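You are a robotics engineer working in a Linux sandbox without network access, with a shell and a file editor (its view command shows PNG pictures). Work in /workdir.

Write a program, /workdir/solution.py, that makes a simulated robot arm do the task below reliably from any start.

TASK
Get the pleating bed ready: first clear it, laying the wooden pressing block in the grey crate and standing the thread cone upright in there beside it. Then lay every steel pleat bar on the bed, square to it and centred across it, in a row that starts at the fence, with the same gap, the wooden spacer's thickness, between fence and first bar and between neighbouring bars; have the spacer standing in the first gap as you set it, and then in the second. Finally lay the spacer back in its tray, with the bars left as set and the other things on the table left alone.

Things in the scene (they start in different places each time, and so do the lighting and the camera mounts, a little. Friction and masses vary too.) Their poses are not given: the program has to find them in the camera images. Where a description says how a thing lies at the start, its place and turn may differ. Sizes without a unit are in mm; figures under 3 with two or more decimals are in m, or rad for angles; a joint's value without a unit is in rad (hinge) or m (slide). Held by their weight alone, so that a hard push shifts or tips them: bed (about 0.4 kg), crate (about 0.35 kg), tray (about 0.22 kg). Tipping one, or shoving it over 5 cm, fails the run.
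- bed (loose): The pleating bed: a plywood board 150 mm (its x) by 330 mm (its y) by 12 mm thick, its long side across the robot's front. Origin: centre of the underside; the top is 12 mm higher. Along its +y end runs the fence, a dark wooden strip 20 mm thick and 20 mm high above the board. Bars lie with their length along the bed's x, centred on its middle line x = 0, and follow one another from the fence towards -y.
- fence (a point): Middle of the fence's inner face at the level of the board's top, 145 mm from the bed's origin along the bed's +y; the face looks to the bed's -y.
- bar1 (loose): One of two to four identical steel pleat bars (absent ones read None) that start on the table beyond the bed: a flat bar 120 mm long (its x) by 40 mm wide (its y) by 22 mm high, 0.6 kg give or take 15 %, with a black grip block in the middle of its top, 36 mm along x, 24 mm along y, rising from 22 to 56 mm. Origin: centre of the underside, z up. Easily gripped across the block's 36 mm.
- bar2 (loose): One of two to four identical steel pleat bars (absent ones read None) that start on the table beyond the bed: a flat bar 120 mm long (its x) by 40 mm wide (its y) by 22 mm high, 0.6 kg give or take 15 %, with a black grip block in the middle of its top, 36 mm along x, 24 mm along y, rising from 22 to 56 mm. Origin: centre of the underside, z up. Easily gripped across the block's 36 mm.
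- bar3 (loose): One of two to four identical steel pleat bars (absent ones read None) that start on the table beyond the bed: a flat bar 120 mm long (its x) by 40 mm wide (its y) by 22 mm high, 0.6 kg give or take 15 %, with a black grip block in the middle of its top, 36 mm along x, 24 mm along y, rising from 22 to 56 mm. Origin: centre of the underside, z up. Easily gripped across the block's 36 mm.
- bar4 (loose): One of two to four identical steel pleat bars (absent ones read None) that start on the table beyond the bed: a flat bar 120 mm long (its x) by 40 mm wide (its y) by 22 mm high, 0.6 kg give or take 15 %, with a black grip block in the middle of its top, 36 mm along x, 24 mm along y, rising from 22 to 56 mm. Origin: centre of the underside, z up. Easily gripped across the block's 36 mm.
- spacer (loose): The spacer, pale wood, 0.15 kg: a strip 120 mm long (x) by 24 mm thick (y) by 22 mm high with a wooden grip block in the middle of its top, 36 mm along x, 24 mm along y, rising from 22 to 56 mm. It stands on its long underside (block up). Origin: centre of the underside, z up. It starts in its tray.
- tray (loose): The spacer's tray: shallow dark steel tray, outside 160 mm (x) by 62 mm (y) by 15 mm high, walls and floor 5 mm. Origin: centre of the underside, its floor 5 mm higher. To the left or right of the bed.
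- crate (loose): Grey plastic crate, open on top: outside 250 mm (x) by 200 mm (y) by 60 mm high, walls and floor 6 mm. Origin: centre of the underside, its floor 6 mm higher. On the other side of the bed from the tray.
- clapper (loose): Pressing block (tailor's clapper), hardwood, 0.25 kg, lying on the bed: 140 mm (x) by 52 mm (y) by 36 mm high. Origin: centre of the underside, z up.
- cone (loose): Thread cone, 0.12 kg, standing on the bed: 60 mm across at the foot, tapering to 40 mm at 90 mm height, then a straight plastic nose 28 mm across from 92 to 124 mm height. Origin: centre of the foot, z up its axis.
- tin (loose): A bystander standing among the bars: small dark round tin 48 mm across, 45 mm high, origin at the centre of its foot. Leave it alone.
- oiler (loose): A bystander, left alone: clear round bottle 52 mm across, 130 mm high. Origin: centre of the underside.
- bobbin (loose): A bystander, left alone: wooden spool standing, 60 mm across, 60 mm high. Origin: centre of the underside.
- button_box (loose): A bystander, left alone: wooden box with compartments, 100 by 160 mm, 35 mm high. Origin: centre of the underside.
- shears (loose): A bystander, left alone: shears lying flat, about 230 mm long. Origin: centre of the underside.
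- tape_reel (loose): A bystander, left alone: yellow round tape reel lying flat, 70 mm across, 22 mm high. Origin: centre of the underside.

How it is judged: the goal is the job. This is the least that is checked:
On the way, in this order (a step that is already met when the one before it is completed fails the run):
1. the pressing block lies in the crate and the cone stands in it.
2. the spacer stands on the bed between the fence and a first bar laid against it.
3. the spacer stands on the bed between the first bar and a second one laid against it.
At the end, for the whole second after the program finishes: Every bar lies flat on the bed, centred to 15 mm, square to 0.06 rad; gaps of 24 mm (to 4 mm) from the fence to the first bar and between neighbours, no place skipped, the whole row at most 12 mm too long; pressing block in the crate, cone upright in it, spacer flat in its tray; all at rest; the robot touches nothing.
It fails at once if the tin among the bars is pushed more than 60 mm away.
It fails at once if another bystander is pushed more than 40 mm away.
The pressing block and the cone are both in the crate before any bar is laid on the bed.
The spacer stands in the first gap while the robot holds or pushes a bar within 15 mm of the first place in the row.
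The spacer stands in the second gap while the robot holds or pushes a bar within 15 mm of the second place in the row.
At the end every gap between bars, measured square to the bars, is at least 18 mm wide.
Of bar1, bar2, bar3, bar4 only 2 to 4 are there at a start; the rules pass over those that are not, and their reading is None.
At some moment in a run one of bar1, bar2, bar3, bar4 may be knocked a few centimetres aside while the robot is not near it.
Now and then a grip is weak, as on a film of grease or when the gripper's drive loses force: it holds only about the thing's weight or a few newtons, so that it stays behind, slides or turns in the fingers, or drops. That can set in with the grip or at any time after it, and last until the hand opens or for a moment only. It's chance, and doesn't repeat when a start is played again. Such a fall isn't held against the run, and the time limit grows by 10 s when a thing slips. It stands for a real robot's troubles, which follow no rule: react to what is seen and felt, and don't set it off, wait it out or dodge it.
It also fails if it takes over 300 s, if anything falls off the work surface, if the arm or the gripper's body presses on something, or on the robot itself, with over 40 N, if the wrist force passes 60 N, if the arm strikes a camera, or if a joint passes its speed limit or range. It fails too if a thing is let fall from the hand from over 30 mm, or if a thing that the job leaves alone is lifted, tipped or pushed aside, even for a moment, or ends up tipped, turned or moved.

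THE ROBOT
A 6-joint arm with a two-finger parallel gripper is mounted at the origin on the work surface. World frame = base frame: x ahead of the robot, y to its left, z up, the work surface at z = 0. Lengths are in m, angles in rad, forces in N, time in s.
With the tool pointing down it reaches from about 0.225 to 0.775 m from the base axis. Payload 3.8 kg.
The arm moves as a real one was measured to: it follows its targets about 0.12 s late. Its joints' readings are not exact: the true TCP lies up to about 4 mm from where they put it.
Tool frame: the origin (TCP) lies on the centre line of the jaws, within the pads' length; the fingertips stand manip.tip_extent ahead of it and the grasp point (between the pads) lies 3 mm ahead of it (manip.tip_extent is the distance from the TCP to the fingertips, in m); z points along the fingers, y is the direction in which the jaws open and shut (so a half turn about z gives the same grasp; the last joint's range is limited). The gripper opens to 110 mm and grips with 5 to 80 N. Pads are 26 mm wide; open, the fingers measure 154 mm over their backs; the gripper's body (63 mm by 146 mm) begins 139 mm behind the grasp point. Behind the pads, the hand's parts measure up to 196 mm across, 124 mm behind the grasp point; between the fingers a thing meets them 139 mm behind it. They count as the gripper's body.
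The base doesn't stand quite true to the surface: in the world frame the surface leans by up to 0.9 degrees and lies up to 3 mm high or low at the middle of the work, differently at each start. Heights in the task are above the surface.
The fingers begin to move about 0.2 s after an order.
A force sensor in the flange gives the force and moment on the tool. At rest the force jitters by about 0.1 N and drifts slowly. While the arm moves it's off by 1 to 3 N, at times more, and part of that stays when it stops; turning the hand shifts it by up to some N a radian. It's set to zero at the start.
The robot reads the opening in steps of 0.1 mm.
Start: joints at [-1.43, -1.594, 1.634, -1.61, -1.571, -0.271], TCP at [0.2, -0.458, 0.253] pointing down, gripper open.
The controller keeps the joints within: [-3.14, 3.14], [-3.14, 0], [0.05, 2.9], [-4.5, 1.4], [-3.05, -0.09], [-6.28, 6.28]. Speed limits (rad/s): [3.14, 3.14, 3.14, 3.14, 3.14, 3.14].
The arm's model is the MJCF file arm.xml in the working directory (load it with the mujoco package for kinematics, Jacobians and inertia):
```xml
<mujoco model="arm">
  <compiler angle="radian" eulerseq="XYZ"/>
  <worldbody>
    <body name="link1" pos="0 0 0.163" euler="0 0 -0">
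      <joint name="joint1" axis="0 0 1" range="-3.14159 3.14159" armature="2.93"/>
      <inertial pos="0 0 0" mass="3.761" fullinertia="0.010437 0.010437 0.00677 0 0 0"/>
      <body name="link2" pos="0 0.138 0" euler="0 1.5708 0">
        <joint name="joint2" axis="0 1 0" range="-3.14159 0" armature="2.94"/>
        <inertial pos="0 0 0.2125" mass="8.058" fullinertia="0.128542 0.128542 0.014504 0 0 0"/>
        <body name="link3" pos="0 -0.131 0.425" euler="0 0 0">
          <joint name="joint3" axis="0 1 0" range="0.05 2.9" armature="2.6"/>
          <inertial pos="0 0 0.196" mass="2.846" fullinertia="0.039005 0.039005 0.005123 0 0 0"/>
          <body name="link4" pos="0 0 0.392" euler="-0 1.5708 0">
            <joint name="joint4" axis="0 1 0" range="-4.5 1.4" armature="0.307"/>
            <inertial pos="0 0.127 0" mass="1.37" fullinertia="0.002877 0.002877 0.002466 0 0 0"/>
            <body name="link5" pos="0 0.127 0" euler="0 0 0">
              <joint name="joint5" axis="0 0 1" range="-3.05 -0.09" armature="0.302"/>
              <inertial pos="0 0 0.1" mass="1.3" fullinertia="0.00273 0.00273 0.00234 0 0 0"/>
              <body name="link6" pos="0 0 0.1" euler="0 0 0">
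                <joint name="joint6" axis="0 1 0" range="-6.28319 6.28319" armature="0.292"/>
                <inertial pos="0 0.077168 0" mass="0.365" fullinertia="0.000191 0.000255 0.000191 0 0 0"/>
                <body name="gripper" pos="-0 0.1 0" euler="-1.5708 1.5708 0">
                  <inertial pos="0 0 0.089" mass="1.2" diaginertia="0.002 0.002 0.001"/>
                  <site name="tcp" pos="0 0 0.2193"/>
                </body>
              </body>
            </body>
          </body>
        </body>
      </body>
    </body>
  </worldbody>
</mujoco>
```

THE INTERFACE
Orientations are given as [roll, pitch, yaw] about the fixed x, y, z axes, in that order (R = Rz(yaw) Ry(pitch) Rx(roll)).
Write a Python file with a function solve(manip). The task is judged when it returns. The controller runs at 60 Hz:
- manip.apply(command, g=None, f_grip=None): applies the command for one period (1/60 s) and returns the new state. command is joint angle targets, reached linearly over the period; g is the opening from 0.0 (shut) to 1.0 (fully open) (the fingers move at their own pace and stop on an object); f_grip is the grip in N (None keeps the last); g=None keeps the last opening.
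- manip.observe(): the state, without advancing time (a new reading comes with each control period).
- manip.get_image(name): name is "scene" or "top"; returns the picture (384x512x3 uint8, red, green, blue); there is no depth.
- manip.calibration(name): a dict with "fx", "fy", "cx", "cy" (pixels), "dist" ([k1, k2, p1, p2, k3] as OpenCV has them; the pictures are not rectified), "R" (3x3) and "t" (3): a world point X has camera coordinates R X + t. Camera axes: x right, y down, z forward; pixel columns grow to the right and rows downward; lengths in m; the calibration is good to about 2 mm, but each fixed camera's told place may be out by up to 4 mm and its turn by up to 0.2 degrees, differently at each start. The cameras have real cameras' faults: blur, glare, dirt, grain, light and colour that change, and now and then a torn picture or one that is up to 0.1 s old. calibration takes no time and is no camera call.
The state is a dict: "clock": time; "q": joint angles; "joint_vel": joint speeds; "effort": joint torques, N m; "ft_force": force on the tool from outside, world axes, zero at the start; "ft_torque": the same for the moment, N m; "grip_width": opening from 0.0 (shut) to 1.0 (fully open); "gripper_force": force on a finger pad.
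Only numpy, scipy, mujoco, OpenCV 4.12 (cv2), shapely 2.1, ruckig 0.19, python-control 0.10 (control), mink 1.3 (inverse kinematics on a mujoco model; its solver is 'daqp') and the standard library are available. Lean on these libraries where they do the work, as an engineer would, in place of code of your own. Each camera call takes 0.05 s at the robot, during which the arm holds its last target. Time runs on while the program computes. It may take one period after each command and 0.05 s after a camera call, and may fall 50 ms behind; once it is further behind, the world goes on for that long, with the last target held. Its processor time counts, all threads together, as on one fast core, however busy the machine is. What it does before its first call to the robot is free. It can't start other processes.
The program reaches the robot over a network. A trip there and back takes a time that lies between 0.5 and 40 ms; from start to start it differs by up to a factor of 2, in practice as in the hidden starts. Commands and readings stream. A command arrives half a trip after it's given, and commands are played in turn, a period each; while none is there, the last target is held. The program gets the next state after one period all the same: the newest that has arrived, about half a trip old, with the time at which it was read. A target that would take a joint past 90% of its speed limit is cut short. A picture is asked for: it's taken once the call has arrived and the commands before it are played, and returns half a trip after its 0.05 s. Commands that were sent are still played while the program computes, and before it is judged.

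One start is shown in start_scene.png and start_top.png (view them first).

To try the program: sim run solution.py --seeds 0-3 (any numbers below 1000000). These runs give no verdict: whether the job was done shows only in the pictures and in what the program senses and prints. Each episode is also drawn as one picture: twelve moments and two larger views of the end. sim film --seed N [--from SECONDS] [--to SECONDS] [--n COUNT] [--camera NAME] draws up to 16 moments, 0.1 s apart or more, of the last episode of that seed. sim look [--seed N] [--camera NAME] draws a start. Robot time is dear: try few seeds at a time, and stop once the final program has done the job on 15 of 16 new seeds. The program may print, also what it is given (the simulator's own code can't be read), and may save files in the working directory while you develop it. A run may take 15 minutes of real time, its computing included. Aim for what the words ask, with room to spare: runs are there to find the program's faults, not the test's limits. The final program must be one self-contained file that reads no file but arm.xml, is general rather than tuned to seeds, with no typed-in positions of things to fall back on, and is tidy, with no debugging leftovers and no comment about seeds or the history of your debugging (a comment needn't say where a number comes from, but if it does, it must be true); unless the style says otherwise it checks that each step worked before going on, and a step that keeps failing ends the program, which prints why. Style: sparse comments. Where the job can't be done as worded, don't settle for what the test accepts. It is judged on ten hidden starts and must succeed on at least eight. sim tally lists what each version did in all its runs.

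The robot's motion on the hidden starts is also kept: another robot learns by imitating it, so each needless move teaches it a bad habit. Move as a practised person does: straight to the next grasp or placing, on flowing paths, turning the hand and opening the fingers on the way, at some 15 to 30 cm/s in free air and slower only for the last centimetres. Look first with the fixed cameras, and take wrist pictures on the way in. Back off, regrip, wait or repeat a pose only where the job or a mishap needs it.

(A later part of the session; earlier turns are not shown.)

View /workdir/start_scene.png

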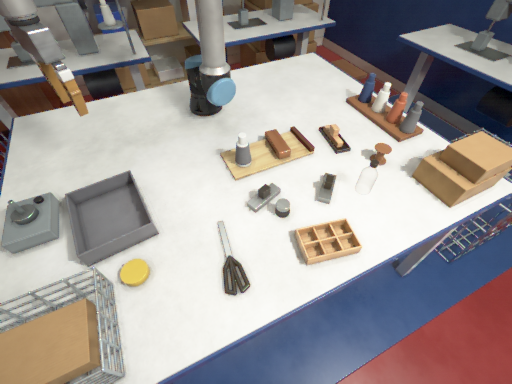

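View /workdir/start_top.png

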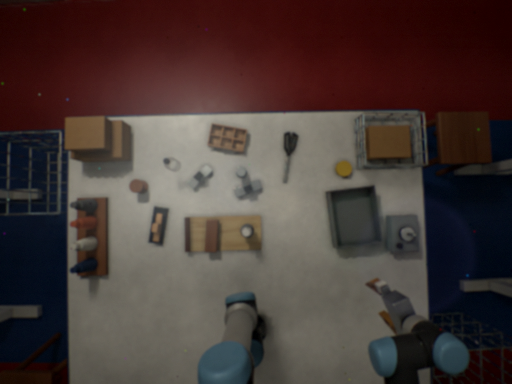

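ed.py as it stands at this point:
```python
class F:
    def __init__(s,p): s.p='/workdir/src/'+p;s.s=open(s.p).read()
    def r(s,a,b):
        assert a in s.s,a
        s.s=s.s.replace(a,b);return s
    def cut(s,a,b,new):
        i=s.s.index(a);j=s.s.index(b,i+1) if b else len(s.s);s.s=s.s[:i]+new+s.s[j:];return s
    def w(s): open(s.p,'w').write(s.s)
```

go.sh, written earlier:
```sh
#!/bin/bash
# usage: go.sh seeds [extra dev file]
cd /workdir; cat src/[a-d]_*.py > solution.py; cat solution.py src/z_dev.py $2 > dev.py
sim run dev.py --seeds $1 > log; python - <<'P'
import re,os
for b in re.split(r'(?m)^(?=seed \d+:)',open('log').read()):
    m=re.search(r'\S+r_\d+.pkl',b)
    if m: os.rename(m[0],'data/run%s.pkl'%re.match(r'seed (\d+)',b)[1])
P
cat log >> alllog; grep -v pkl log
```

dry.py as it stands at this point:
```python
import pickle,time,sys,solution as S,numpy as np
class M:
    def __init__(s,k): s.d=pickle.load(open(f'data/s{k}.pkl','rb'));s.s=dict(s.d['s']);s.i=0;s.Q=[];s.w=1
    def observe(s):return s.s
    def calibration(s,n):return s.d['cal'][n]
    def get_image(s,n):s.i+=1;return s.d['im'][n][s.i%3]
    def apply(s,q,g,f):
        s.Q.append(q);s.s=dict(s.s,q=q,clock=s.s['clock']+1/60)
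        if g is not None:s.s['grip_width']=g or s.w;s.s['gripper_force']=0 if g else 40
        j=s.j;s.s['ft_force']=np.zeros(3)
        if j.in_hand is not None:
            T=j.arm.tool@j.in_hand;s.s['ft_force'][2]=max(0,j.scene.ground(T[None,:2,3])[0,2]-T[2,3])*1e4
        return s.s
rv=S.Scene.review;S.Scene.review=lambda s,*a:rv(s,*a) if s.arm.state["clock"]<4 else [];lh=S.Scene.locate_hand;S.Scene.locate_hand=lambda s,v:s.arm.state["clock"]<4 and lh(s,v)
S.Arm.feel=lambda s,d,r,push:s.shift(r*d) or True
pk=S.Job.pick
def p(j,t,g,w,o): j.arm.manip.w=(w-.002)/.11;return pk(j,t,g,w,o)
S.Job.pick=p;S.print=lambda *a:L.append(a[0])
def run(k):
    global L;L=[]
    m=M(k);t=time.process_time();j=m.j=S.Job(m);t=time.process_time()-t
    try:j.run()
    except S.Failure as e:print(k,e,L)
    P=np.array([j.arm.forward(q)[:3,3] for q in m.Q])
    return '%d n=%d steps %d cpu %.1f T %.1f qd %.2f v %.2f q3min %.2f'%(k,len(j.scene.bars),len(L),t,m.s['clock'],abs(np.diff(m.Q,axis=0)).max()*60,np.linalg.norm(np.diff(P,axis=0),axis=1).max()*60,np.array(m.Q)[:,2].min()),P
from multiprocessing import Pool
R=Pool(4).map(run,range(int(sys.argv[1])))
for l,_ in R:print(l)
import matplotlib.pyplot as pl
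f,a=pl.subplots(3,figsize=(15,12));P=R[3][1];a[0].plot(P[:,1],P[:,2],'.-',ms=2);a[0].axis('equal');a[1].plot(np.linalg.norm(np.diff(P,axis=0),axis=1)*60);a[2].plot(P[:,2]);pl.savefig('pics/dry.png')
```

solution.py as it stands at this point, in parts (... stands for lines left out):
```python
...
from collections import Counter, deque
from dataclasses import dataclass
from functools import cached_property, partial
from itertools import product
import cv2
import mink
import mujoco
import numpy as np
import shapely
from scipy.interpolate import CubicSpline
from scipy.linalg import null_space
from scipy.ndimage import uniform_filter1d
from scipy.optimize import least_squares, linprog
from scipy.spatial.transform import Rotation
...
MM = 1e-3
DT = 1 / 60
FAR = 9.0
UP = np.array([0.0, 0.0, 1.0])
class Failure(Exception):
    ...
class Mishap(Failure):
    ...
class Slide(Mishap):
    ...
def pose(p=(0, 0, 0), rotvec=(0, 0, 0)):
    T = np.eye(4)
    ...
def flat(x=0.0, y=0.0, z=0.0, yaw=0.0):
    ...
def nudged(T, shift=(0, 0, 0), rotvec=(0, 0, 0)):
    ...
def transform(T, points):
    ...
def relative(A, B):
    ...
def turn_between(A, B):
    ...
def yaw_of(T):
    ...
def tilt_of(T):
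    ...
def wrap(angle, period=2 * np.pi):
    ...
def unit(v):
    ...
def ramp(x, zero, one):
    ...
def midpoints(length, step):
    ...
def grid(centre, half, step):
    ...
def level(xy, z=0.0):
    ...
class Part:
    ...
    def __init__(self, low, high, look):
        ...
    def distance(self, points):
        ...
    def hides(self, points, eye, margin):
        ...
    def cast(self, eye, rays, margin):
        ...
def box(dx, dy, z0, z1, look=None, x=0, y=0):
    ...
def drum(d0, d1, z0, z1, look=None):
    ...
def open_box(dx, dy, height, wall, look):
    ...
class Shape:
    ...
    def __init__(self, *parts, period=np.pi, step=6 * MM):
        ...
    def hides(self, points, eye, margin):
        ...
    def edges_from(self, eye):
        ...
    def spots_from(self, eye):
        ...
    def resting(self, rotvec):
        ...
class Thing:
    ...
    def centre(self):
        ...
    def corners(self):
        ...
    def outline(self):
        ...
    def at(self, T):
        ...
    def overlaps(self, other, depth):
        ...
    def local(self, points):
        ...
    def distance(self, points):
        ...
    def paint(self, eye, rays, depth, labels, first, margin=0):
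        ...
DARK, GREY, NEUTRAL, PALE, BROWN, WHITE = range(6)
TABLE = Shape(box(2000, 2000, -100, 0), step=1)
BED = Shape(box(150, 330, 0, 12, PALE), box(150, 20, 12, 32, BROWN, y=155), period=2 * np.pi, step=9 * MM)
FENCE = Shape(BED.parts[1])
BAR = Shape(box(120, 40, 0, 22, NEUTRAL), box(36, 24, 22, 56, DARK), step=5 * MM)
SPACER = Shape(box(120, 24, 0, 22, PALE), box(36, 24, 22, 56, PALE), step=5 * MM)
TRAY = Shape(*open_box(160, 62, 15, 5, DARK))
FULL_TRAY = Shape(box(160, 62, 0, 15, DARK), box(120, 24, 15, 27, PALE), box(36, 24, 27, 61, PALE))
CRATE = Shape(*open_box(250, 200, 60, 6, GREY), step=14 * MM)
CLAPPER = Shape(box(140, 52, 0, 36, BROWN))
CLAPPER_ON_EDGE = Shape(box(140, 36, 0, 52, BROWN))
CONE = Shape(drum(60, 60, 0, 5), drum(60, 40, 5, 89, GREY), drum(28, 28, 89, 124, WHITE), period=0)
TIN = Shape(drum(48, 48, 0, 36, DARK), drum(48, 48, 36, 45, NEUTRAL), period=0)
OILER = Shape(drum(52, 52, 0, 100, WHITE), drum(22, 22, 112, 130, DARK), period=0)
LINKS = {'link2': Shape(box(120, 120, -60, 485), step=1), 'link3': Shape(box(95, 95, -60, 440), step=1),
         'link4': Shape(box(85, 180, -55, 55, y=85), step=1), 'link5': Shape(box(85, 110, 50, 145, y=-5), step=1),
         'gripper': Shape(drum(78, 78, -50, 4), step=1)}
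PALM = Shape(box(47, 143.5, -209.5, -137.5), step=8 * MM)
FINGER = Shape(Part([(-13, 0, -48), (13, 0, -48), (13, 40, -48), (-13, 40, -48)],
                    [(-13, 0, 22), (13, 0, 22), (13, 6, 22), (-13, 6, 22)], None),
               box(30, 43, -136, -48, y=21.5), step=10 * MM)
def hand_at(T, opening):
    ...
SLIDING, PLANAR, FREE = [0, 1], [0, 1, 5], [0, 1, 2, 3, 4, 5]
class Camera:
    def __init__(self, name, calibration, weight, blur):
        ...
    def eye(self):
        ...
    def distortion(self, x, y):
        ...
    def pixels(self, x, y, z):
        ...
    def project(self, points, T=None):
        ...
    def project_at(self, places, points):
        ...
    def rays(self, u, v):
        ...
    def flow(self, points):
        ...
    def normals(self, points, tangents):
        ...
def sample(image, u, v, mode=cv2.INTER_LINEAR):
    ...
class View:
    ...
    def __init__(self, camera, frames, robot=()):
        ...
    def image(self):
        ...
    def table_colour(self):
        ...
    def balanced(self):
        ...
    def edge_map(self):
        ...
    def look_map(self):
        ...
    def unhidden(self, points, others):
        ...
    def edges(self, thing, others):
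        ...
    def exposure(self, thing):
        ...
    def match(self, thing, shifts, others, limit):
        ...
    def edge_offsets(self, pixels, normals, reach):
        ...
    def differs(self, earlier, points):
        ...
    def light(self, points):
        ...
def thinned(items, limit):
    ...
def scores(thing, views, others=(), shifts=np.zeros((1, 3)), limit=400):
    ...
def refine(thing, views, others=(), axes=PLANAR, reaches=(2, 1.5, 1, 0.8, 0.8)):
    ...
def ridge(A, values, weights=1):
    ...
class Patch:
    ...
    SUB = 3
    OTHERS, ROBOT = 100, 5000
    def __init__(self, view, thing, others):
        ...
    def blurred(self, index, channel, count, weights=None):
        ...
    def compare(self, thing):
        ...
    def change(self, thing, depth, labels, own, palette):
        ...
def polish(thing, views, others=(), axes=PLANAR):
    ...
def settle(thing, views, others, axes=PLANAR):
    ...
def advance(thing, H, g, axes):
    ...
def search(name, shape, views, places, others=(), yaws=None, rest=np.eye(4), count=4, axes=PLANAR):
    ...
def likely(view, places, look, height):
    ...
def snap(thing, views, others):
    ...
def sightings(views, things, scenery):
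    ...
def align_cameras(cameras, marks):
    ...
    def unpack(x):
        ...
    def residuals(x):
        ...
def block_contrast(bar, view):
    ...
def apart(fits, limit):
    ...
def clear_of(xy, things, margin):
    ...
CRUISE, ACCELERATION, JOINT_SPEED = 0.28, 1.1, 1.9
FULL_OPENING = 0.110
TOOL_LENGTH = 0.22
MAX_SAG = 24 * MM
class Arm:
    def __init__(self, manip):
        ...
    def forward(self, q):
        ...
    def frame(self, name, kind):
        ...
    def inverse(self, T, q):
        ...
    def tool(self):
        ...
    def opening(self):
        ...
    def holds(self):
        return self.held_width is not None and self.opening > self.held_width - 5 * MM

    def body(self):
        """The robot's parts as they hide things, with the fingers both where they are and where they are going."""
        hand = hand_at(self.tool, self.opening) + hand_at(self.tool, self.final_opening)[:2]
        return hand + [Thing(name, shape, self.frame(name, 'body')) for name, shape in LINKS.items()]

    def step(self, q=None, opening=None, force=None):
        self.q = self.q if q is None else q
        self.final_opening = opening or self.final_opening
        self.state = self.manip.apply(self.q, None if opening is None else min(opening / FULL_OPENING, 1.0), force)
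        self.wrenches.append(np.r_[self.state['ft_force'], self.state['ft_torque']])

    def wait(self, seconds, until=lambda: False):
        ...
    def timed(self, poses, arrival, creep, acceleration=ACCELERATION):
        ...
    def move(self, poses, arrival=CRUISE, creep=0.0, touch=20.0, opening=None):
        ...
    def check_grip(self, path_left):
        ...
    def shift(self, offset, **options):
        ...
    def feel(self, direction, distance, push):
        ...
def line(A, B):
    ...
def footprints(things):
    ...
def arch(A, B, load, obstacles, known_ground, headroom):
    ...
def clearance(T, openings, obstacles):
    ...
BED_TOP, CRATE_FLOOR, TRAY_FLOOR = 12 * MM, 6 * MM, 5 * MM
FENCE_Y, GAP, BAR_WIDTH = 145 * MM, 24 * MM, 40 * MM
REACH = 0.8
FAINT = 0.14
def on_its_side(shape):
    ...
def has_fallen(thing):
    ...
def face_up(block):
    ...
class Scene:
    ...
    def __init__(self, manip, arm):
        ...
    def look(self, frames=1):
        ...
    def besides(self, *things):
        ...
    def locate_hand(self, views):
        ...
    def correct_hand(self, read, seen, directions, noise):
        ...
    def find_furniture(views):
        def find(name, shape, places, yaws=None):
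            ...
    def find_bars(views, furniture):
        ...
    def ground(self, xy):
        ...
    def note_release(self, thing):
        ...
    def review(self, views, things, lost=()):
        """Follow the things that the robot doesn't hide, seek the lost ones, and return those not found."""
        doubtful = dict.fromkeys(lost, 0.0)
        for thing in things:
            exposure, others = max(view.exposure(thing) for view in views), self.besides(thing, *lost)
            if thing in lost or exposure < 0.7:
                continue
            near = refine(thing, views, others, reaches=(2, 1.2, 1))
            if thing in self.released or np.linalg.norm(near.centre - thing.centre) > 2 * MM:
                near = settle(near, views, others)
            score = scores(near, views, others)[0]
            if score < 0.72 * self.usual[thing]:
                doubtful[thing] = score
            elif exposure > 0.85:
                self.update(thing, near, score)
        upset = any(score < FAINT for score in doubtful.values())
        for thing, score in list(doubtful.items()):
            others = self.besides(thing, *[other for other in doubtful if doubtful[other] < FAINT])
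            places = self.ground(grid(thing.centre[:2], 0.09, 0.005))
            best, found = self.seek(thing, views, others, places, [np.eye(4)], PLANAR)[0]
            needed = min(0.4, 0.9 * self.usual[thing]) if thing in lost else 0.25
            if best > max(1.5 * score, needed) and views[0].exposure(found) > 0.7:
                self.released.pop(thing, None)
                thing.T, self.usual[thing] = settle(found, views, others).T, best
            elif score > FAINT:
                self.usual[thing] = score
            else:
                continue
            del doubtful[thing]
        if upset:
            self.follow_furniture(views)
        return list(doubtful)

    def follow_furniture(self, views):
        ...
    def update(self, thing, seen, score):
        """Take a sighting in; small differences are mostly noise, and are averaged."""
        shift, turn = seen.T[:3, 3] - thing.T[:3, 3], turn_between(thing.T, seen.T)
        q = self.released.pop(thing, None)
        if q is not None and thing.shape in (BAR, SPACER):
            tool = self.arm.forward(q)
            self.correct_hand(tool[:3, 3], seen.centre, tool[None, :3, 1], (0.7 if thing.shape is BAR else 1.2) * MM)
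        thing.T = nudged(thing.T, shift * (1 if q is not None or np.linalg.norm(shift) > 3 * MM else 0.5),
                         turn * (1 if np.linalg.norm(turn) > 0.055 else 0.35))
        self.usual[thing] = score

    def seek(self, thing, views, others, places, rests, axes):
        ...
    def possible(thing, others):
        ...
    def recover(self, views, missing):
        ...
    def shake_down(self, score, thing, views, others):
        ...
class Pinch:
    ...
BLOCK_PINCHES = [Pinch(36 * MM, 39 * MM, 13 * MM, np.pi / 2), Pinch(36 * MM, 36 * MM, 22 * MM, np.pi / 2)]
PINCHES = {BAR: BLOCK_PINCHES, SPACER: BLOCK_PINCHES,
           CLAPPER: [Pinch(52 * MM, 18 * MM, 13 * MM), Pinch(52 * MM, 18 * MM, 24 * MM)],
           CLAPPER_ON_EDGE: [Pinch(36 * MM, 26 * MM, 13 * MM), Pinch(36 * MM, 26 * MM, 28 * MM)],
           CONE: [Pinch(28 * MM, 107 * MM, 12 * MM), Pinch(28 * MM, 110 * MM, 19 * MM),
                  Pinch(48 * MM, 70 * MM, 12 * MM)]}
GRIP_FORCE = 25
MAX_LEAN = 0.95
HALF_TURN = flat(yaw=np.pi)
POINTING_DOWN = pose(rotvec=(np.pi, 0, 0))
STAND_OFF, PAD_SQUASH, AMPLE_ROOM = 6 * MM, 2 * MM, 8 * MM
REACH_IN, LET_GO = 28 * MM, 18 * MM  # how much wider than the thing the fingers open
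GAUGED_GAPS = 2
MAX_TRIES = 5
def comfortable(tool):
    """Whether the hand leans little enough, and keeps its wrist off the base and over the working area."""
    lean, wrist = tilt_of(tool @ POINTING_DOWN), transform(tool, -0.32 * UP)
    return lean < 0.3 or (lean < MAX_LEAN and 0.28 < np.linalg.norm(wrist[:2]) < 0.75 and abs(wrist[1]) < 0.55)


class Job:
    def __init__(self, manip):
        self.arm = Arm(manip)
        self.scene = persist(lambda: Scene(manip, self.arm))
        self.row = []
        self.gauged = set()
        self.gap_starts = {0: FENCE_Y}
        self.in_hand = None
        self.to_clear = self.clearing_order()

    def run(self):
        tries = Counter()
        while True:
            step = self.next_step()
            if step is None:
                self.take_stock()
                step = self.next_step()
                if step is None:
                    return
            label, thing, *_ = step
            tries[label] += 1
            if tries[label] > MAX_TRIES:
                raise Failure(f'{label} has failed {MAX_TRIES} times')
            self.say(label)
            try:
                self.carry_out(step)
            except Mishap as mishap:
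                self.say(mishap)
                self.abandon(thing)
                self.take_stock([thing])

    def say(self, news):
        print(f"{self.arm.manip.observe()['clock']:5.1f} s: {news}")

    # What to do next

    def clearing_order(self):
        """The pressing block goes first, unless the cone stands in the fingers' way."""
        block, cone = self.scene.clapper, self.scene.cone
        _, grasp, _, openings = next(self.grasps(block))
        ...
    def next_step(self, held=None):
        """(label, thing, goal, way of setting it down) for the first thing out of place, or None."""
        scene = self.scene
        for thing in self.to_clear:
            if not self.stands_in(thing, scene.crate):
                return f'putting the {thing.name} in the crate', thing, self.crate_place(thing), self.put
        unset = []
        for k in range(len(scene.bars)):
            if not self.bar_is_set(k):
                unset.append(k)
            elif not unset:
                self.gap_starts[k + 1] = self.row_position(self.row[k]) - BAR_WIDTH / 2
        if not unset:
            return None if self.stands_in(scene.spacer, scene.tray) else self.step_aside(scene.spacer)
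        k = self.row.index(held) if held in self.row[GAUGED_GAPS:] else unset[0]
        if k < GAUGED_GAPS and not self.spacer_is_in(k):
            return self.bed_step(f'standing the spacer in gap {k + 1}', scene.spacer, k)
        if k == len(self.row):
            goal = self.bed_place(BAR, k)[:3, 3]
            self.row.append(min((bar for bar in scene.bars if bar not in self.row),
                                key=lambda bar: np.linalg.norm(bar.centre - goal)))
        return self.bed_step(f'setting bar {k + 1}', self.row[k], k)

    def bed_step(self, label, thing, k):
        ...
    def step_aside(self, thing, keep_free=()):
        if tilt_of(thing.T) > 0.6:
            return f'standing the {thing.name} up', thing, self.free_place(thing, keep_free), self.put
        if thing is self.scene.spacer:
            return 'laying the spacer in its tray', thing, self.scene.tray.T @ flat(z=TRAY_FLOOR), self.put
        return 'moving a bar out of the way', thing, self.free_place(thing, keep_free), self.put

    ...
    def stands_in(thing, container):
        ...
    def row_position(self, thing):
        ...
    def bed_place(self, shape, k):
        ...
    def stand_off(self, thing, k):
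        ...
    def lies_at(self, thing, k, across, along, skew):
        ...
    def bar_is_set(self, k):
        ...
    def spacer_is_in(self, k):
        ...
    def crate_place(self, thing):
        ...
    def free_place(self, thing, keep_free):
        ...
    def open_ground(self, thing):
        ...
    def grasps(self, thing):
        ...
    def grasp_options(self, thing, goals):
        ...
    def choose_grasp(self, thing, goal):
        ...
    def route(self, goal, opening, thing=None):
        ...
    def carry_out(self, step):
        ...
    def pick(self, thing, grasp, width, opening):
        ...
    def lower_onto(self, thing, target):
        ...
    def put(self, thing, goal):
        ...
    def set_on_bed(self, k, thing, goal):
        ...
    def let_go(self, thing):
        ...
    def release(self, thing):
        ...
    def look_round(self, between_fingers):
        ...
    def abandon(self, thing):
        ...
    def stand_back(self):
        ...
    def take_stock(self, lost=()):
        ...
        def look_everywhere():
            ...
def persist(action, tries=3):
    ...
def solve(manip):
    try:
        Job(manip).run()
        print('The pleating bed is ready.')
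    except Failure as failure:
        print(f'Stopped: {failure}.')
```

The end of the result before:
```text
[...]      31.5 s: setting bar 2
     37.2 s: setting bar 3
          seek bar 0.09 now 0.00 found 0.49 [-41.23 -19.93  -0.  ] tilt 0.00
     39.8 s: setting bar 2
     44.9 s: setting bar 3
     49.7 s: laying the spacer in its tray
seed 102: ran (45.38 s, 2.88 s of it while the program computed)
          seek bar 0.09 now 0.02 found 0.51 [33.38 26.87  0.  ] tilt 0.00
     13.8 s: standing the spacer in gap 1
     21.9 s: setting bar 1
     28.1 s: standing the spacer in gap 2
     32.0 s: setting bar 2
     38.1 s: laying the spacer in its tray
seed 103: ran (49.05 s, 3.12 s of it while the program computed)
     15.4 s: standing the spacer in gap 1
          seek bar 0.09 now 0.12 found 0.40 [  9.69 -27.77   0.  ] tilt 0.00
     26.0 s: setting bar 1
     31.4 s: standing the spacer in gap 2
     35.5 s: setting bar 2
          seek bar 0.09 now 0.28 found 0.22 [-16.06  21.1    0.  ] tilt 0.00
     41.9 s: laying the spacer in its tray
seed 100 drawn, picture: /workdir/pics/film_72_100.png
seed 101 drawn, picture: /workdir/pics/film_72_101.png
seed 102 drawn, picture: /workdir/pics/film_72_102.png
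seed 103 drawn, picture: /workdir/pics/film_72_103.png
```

```bash
cd /workdir && cat src/[a-d]_*.py > solution.py && cat > t19.py <<'E'
exec(open('dry.py').read().split('from multiprocessing')[0])
lr=S.Job.look_round;st={}
def l(j,t):
    r=lr(j,t);st['n']+=1
    if st['n']>=st['at'] and not st['done']:
        c=[b for k,b in enumerate(j.row) if b is not t and j.bar_is_set(k)]
        for _ in range(50 if c else 0):
            b=c[rng.integers(len(c))];a=rng.uniform(0,6.3);n=b.at(S.nudged(b.T,rng.uniform(.02,.045)*np.array([np.cos(a),np.sin(a),0]),(0,0,rng.normal()*.1)))
            if not any(n.overlaps(o,0.0005) for o in [j.scene.spacer,*j.scene.bars,S.Thing('f',S.FENCE,j.scene.bed.T)] if o is not b):
                b.T=n.T;st['done']=1;L.append('         KNOCK%d'%(j.row.index(b)+1));break
    return r
S.Job.look_round=l
mv=S.Arm.move
def m(a,p,**k):
    if k.get('touch')==1.8 and not a.sag:
        u=rng.random()
        if u<.08: mv(a,p[:rng.integers(3,len(p)-4)]);a.held_width+=.0006;return mv(a,[S.nudged(a.tool,(0,0,.001))]*1+[S.nudged(a.tool,(0,0,.002))])
        if u<.14: mv(a,p[:len(p)-rng.integers(5,9)]);return True
    return mv(a,p,**k)
S.Arm.move=m
S.Scene.review=lambda s,*a:[]
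def r2(k):
    global rng;rng=np.random.default_rng(k);st.update(n=0,at=rng.integers(9,16),done=0)
    return run(k)[0][:40],[x[9:].replace('standing the spacer in gap ','S').replace('setting bar ','B').replace('putting the ','').replace(' in the crate','').replace('laying the spacer in its ','').replace('moving a bar out of the way','aside') for x in L]
from multiprocessing import Pool
for a,b in Pool(4).map(r2,range(32)):print(a[:6],a[a.index('T'):][:7],', '.join(b))
E
OMP_NUM_THREADS=1 OPENBLAS_NUM_THREADS=1 python t19.py
```

```text
0 n=4  T 51.5  pressing block, cone, it slid in the fingers, S1, it slid in the fingers, B1, S2, B2, B3, KNOCK2, B2, B4, it slid in the fingers, tray
1 n=2  T 39.9  pressing block, cone, S1, B1, S2, B2, KNOCK1, aside, S1, B1, tray
2 n=3  T 51.4  pressing block, cone, S1, the spacer met something on the way, S1, B1, S2, B2, it slid in the fingers, B3, KNOCK2, B2, tray
3 n=4  T 64.1  pressing block, cone, S1, B1, the bar met something on the way, B1, S2, B2, B3, KNOCK1, aside, S1, the spacer met something on the way, S1, B1, B4, tray
4 n=4  T 49.4  pressing block, cone, S1, the spacer met something on the way, S1, B1, S2, B2, B3, KNOCK2, B2, B4, tray
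5 n=2  T 44.8  pressing block, cone, S1, B1, it slid in the fingers, S2, B2, tray, KNOCK1, aside, S1, B1, tray
6 n=4  T 55.7  pressing block, cone, S1, B1, S2, B2, KNOCK1, aside, S1, B1, B3, it slid in the fingers, B4, tray
7 n=3  T 50.7  pressing block, cone, S1, B1, S2, B2, it slid in the fingers, B3, tray, KNOCK1, aside, S1, B1, tray
8 n=2  T 54.4  pressing block, cone, S1, B1, S2, B2, tray, KNOCK1, aside, S1, B1, tray
9 n=2  T 51.0  pressing block, cone, S1, B1, S2, B2, KNOCK1, aside, it slid in the fingers, S1, B1, S2, B2, tray
10 n=3 T 43.9  pressing block, cone, S1, B1, S2, the spacer met something on the way, S2, B2, B3, KNOCK2, B2, tray
11 n=2 T 43.8  pressing block, cone, S1, it slid in the fingers, B1, S2, KNOCK1, B1, S2, B2, tray
12 n=3 T 37.5  pressing block, cone, S1, B1, S2, B2, B3, KNOCK2, B2, tray
13 n=3 T 52.8  pressing block, cone, S1, B1, it slid in the fingers, S2, B2, B3, it slid in the fingers, tray, KNOCK3, B3, the bar met something on the way, B3, tray
14 n=4 T 55.5  pressing block, cone, S1, B1, S2, KNOCK1, aside, it slid in the fingers, S1, B1, S2, B2, B3, B4, tray
15 n=3 T 43.3  pressing block, cone, S1, it slid in the fingers, B1, S2, B2, B3, tray, KNOCK3, B3, tray
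16 n=4 T 61.2  pressing block, cone, the cone met something on the way, cone, S1, B1, it slid in the fingers, S2, B2, KNOCK1, aside, S1, B1, S2, B2, B3, B4, tray
17 n=3 T 49.7  pressing block, cone, S1, B1, S2, B2, B3, KNOCK2, B2, tray, the spacer met something on the way, tray
18 n=2 T 64.0  pressing block, cone, S1, the spacer met something on the way, S1, B1, S2, B2, tray, KNOCK2, S2, the spacer met something on the way, S2, B2, tray, it slid in the fingers
19 n=2 T 41.6  pressing block, cone, S1, it slid in the fingers, B1, S2, B2, tray, KNOCK2, B2, tray
20 n=4 T 72.2  cone, pressing block, the pressing block met something on the way, pressing block, S1, B1, it slid in the fingers, S2, B2, B3, KNOCK1, aside, S1, B1, B4, the bar met something on the way, B4, tray
21 n=2 T 52.9  pressing block, cone, S1, the spacer met something on the way, S1, B1, S2, KNOCK1, aside, S1, B1, S2, B2, tray
22 n=4 T 62.6  cone, pressing block, the pressing block met something on the way, pressing block, S1, B1, S2, B2, B3, KNOCK1, aside, S1, B1, it slid in the fingers, B4, tray
23 n=2 T 51.1  pressing block, cone, the cone met something on the way, cone, the cone met something on the way, cone, S1, B1, S2, KNOCK1, B1, S2, it slid in the fingers, B2, tray
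24 n=2 T 48.5  pressing block, cone, S1, B1, S2, B2, KNOCK1, aside, S1, B1, S2, it slid in the fingers, B2, tray
25 n=2 T 47.7  cone, it slid in the fingers, pressing block, S1, B1, it slid in the fingers, S2, B2, KNOCK1, aside, S1, B1, tray
26 n=3 T 43.3  pressing block, cone, it slid in the fingers, S1, B1, S2, B2, B3, tray, KNOCK2, B2, tray
27 n=2 T 43.3  pressing block, cone, the cone met something on the way, cone, S1, B1, S2, KNOCK1, B1, S2, B2, tray
28 n=4 T 47.2  pressing block, cone, S1, it slid in the fingers, B1, it slid in the fingers, S2, B2, B3, KNOCK2, B2, B4, tray
29 n=2 T 56.0  pressing block, cone, S1, B1, the bar met something on the way, B1, it slid in the fingers, S2, B2, it slid in the fingers, tray, KNOCK2, S2, B2, it slid in the fingers, tray
30 n=4 T 53.5  pressing block, cone, the cone met something on the way, cone, S1, B1, S2, KNOCK1, B1, S2, B2, B3, B4, tray
31 n=4 T 57.5  pressing block, it slid in the fingers, cone, S1, B1, S2, it slid in the fingers, B2, KNOCK1, aside, S1, it slid in the fingers, B1, B3, B4, tray
```

```bash
cd /workdir && ./go.sh 108-109 /tmp/i1.py
```

```text
seed 108: ran (81.99 s, 8.96 s of it while the program computed)
  peaks (forces smoothed over 0.04 s; joint_speed as a share of its limit): {'wrist_N': 12.6, 'joint_speed': 0.5}
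  printed:
      3.0 s: putting the pressing block in the crate
          hand [-1.98 -2.46 -0.14]
          touch dz -4.0
      9.9 s: putting the cone in the crate
          hand [-1.23  0.53 -1.52]
          pres3[ 1.1  5.1 -0.2]
          INJECT drop cone 0.43
     13.4 s: it slipped out of the fingers
          seek cone 1369 now 0.00 found 0.12 [ 38.1   58.49 -85.44] tilt 0.00
          MISSING cone
          seek cone 1369 now 0.01 found 0.13 [ 53.11 -89.12 -85.44] tilt 0.00
          MISSING cone
          seek cone 1239 now 0.01 found 0.53 [  26.28  196.4  -117.55] tilt 1.68
     19.1 s: putting the cone in the crate
          touch dz -3.4
     24.6 s: standing the spacer in gap 1
          cone4[4.3 2.3 0. ]
          INJECT drop spacer 0.62
     29.9 s: it slipped out of the fingers
          seek spacer 1369 now 0.06 found 0.12 [ 62.13 -58.26 -23.9 ] tilt 0.00
          MISSING spacer
          seek spacer 1369 now 0.07 found 0.41 [ -8.48  69.29 -35.9 ] tilt 0.00
          bed0[-0.1 -3.6  0.4] spac11[-8.6 69.3 -2. ]
     34.6 s: standing the spacer in gap 1
          felt True 5.8
     39.6 s: setting bar 1
          felt True 7.8
     45.4 s: standing the spacer in gap 2
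          bar5[-1.8  1.6  0.1]
          felt True 5.1
     49.6 s: setting bar 2
          felt True 4.6
     55.1 s: setting bar 3
     60.1 s: setting bar 4
          seek bar 1369 now 0.00 found 0.50 [ 4.76 24.87  0.  ] tilt 0.00
          seek bar 1369 now 0.36 found 0.34 [ 0.24  0.94 -0.  ] tilt 0.00
          tray2[2.5 0.3 0.8] bar6[ 4.7 24.8 -0.1]
     63.5 s: it slipped out of the fingers
          seek bar 1369 now 0.00 found 0.56 [ -6.23   0.2  -48.35] tilt 0.00
          bar8[-6.2 -0.1 -0.9]
     65.5 s: setting bar 3
     69.0 s: setting bar 4
          touch dz -5.1
     74.6 s: laying the spacer in its tray
          bar8[ 0.7 -1.9 -0.4]
          touch dz 2.4
    The pleating bed is ready.
      fence 146.2
      END scene gaps [22.04 25.21 24.39 25.56] x [-2.13 -1.21 -0.4   0.43] yaw% [-0.68 -0.43 -0.09 -1.26] bed [0.   0.51] -0.001
      END top gaps [22.66 24.1  24.51 26.26] x [-3.03 -2.68 -2.22 -2.94] yaw% [ 0.4   0.5   0.13 -1.44] bed [2.72 0.26] 0.007
seed 109: ran (65.37 s, 6.46 s of it while the program computed)
  peaks (forces smoothed over 0.04 s; joint_speed as a share of its limit): {'wrist_N': 14.46, 'joint_speed': 0.6}
  printed:
      2.9 s: putting the pressing block in the crate
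          hand [-2.81 -3.45 -0.06]
          touch dz -2.8
          hand [ 2.6  -0.46  0.17]
      9.3 s: putting the cone in the crate
          pres3[ 5.3 -2.6  0.8]
          INJECT drop cone 0.40
     13.5 s: it slipped out of the fingers
          seek cone 1369 now 0.00 found 0.18 [ 62.91  43.03 -93.59] tilt 0.00
          MISSING cone
          seek cone 1369 now 0.00 found 0.00 [0. 0. 0.] tilt 0.00
          MISSING cone
          seek cone 3707 now 0.00 found 0.40 [  -5.21 -143.55 -127.96] tilt 1.62
     19.0 s: putting the cone in the crate
     24.1 s: standing the spacer in gap 1
          cone4[2.3 4.5 0. ]
          INJECT drop spacer 0.65
     29.9 s: it slipped out of the fingers
          seek spacer 1369 now 0.00 found 0.40 [-20.91 -77.68 -69.22] tilt 0.00
          pres3[ 1.1  3.5 -0. ] spac10[-20.8 -77.7  14.9]
     31.4 s: standing the spacer in gap 1
          felt True 6.4
     36.1 s: setting bar 1
          felt True 7.3
     41.9 s: standing the spacer in gap 2
          felt True 5.7
     46.1 s: setting bar 2
          touch dz -2.9
          felt True 6.9
     52.4 s: setting bar 3
          bar7[-1.8  0.7 -0. ]
          touch dz -3.3
     57.8 s: laying the spacer in its tray
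          touch dz 4.6
          spac10[-4.6 -0.8 -0.1]
    The pleating bed is ready.
      fence 145.1
      END scene gaps [24.14 23.28 22.05] x [-0.61 -1.58 -0.84] yaw% [ 0.9  -0.04 -2.11] bed [-0.04 -0.08] 0.001
      END top gaps [23.95 24.54 22.7 ] x [-1.57 -2.18 -1.64] yaw% [-2.33 -1.98 -1.34] bed [0.23 1.39] 0.003
seed 108 drawn, picture: /workdir/pics/film_82_108.png
seed 109 drawn, picture: /workdir/pics/film_82_109.png
2 run
```

View /workdir/pics/film_82_108.png

```bash
cd /workdir && sim film --seed 108 --from 81.5 --n 1 --camera scene; python -c "
import cv2,glob,os
f=max(glob.glob('pics/part*'),key=os.path.getmtime);print(f,cv2.imread(f).shape)"; sim tally | tail -3; python - <<'E'
import pickle,numpy as np
for n in('scene','top'):
    C=[pickle.load(open(f'/workdir/data/s{k}.pkl','rb'))['cal'][n] for k in range(48)]
    print(n,np.std([-np.array(c['R']).T@c['t'] for c in C],0),np.std([c['R'] for c in C],0).max(),np.mean([c['fx'] for c in C]),np.std([c['fx'] for c in C]),np.std([c['dist'] for c in C],0))
E
```

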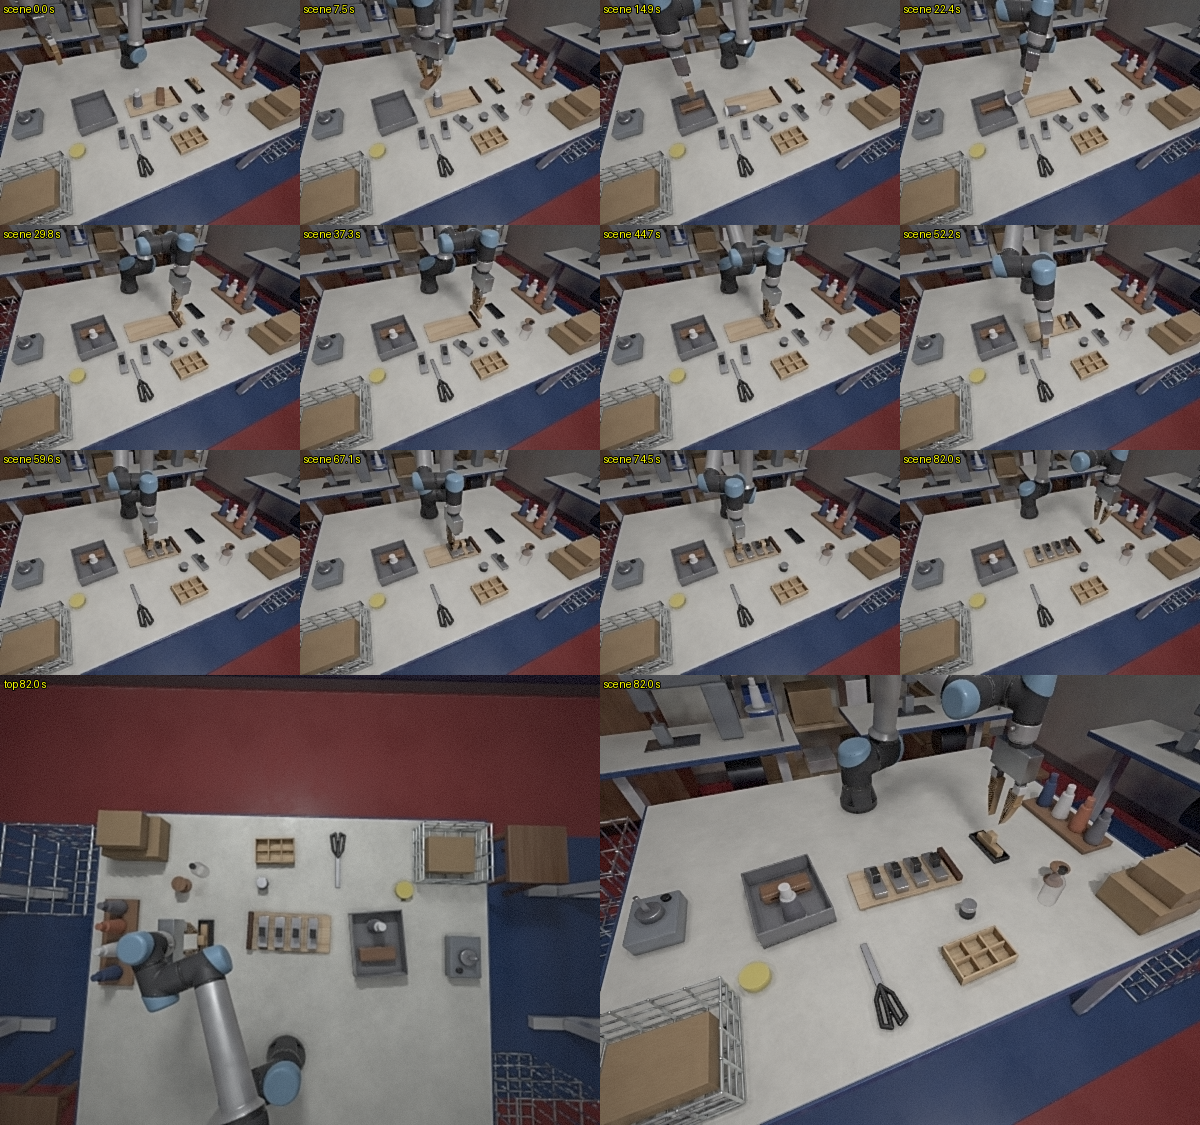

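```text
picture: /workdir/pics/part_4_108.png
pics/part_4_108.png (450, 1200, 3)
version 15, dev.py: 2 runs, on seeds 20,25; peak wrist force 31 N, highest fall 11 mm, largest shift of a thing to be left alone 0 mm
version 16, dev.py: 2 runs, on seeds 108-109; peak wrist force 14 N, highest fall 64 mm, largest shift of a thing to be left alone 0 mm
The program as it stands hasn't run.
scene [0.01215459 0.01401717 0.01106462] 0.027533389348009422 263.6088888888889 0.0 [1.73472348e-18 5.20417043e-18 0.00000000e+00 0.00000000e+00
 0.00000000e+00]
top [0.01553548 0.01331924 0.0106935 ] 0.018277092019479992 267.4285714285714 0.0 [3.12250226e-17 0.00000000e+00 0.00000000e+00 0.00000000e+00
 0.00000000e+00]
```

```bash
cd /workdir && python - <<'E'
from ed import F
F('c_arm.py').r('''    def step(self''','''    def say(self, news):
        print(f"{self.manip.observe()['clock']:5.1f} s: {news}")

    def step(self''').w()
(F('d_job.py')
.cut('    def say(self','    # What to do next','''    def describe_row(self):
        poses = np.array([relative(self.scene.bed.T, bar.T) for bar in self.row])
        gaps = -np.diff(poses[:, 1, 3], prepend=FENCE_Y + BAR_WIDTH / 2) - BAR_WIDTH
        off_centre, skew = np.abs(poses[:, 0, 3]).max(), max(abs(wrap(yaw_of(T), np.pi)) for T in poses)
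        return f'gaps {np.round(gaps / MM, 1)} mm, centred to {off_centre / MM:.0f} mm, square to {skew:.3f} rad'

''')
.r('self.say(','self.arm.say(')
.r('''                self.released.pop(thing, None)
                thing.T, self.usual[thing] = settle(found''','''                if thing not in lost and np.linalg.norm(found.centre - thing.centre) > 5 * MM:
                    self.arm.say(f'a {thing.name} has moved')
                self.released.pop(thing, None)
                thing.T, self.usual[thing] = settle(found''')
.r('''        Job(manip).run()
        print('The pleating bed is ready.')''','''        job = Job(manip)
        job.run()
        print(f'The pleating bed is ready. As the cameras see it: {job.describe_row()}.')''').w())
E
sed -i 's/            self.arm.say(slide)/            arm.say(slide)/' src/d_job.py
cat src/[a-d]_*.py > solution.py
python - <<'E'
import ast,re,collections
s=open('/workdir/solution.py').read();t=ast.parse(s);w=collections.Counter(re.findall(r'\w+',s))
names=set()
for n in ast.walk(t):
    if isinstance(n,(ast.FunctionDef,ast.ClassDef)):names.add(n.name)
    if isinstance(n,ast.Name) and isinstance(n.ctx,ast.Store):names.add(n.id)
    if isinstance(n,ast.Attribute) and isinstance(n.ctx,ast.Store):names.add(n.attr)
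    if isinstance(n,ast.alias):names.add(n.asname or n.name)
    if isinstance(n,ast.FunctionDef):
        st={x.id for x in ast.walk(n) if isinstance(x,ast.Name) and isinstance(x.ctx,ast.Store)}|{a.arg for a in n.args.args}
        ld={x.id for x in ast.walk(n) if isinstance(x,ast.Name) and isinstance(x.ctx,ast.Load)}
        if st-ld-{'_'}:print('unused in',n.name,st-ld-{'_'})
print('once:',[n for n in names if w[n]<2],'long:',[i+1 for i,l in enumerate(s.split('\n')) if len(l)>120],len(s.split('\n')))
E
export OMP_NUM_THREADS=1 OPENBLAS_NUM_THREADS=1
sed -i 's/    try:j.run()$/    try:j.run();j.describe_row()/' dry.py; python dry.py 4 && md5sum solution.py && sim run solution.py --seeds 200-203 | tee -a finallog
```

```text
once: [] long: [] 1531
0 n=4 steps 9 cpu 4.7 T 40.6 qd 1.75 v 0.28 q3min 1.30
1 n=2 steps 7 cpu 4.3 T 30.8 qd 1.90 v 0.28 q3min 1.20
2 n=3 steps 8 cpu 4.4 T 38.6 qd 1.72 v 0.28 q3min 1.22
3 n=4 steps 9 cpu 4.6 T 39.3 qd 0.86 v 0.28 q3min 1.28
6d342e72baa267498f1e028ab6d3f4bb  solution.py
seed 200: ran (53.09 s, 2.62 s of it while the program computed)
  peaks (forces smoothed over 0.04 s; joint_speed as a share of its limit): {'wrist_N': 12.59, 'joint_speed': 0.5}
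  printed:
      2.6 s: putting the pressing block in the crate
      8.3 s: putting the cone in the crate
     14.6 s: standing the spacer in gap 1
     22.5 s: setting bar 1
     28.0 s: standing the spacer in gap 2
     32.3 s: setting bar 2
     37.6 s: setting bar 3
     41.6 s: setting bar 4
     46.0 s: laying the spacer in its tray
    The pleating bed is ready. As the cameras see it: gaps [23.5 24.3 23.4 23.6] mm, centred to 3 mm, square to 0.011 rad.
seed 201: ran (53.46 s, 3.14 s of it while the program computed)
  peaks (forces smoothed over 0.04 s; joint_speed as a share of its limit): {'wrist_N': 9.98, 'joint_speed': 0.55}
  printed:
      2.7 s: putting the pressing block in the crate
      9.4 s: putting the cone in the crate
     14.4 s: a bar has moved
     14.7 s: standing the spacer in gap 1
     24.4 s: setting bar 1
     30.0 s: standing the spacer in gap 2
     34.1 s: setting bar 2
     40.8 s: setting bar 3
     46.2 s: laying the spacer in its tray
    The pleating bed is ready. As the cameras see it: gaps [24.8 24.7 25.1] mm, centred to 1 mm, square to 0.019 rad.
seed 202: ran (65.43 s, 4.14 s of it while the program computed)
  peaks (forces smoothed over 0.04 s; joint_speed as a share of its limit): {'wrist_N': 12.19, 'joint_speed': 0.6}
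  printed:
      2.8 s: putting the pressing block in the crate
      8.4 s: putting the cone in the crate
     14.4 s: standing the spacer in gap 1
     18.7 s: it slipped out of the fingers
     20.2 s: standing the spacer in gap 1
     24.9 s: setting bar 1
     30.7 s: standing the spacer in gap 2
     35.1 s: setting bar 2
     37.4 s: a bar has moved
     38.2 s: moving a bar out of the way
     42.2 s: standing the spacer in gap 1
     47.3 s: setting bar 1
     49.3 s: standing the spacer in gap 1
     54.7 s: setting bar 1
     56.7 s: standing the spacer in gap 1
     62.1 s: setting bar 1
    Stopped: standing the spacer in gap 1 has failed 5 times.
seed 203: ran (67.47 s, 5.51 s of it while the program computed)
  peaks (forces smoothed over 0.04 s; joint_speed as a share of its limit): {'wrist_N': 11.23, 'joint_speed': 0.31}
  printed:
      2.9 s: putting the pressing block in the crate
      9.4 s: putting the cone in the crate
     14.5 s: standing the spacer in gap 1
     18.4 s: a bar has moved
     23.4 s: setting bar 1
     29.3 s: standing the spacer in gap 2
     33.4 s: setting bar 2
     39.1 s: setting bar 3
     41.5 s: it slipped out of the fingers
     43.3 s: setting bar 3
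     46.9 s: setting bar 4
     49.6 s: it slipped out of the fingers
     54.8 s: setting bar 4
     60.4 s: laying the spacer in its tray
    The pleating bed is ready. As the cameras see it: gaps [22.7 24.4 23.4 25.7] mm, centred to 1 mm, square to 0.012 rad.
seed 200 drawn, picture: /workdir/pics/film_86_200.png
seed 201 drawn, picture: /workdir/pics/film_86_201.png
seed 202 drawn, picture: /workdir/pics/film_86_202.png
seed 203 drawn, picture: /workdir/pics/film_86_203.png
4 run
```

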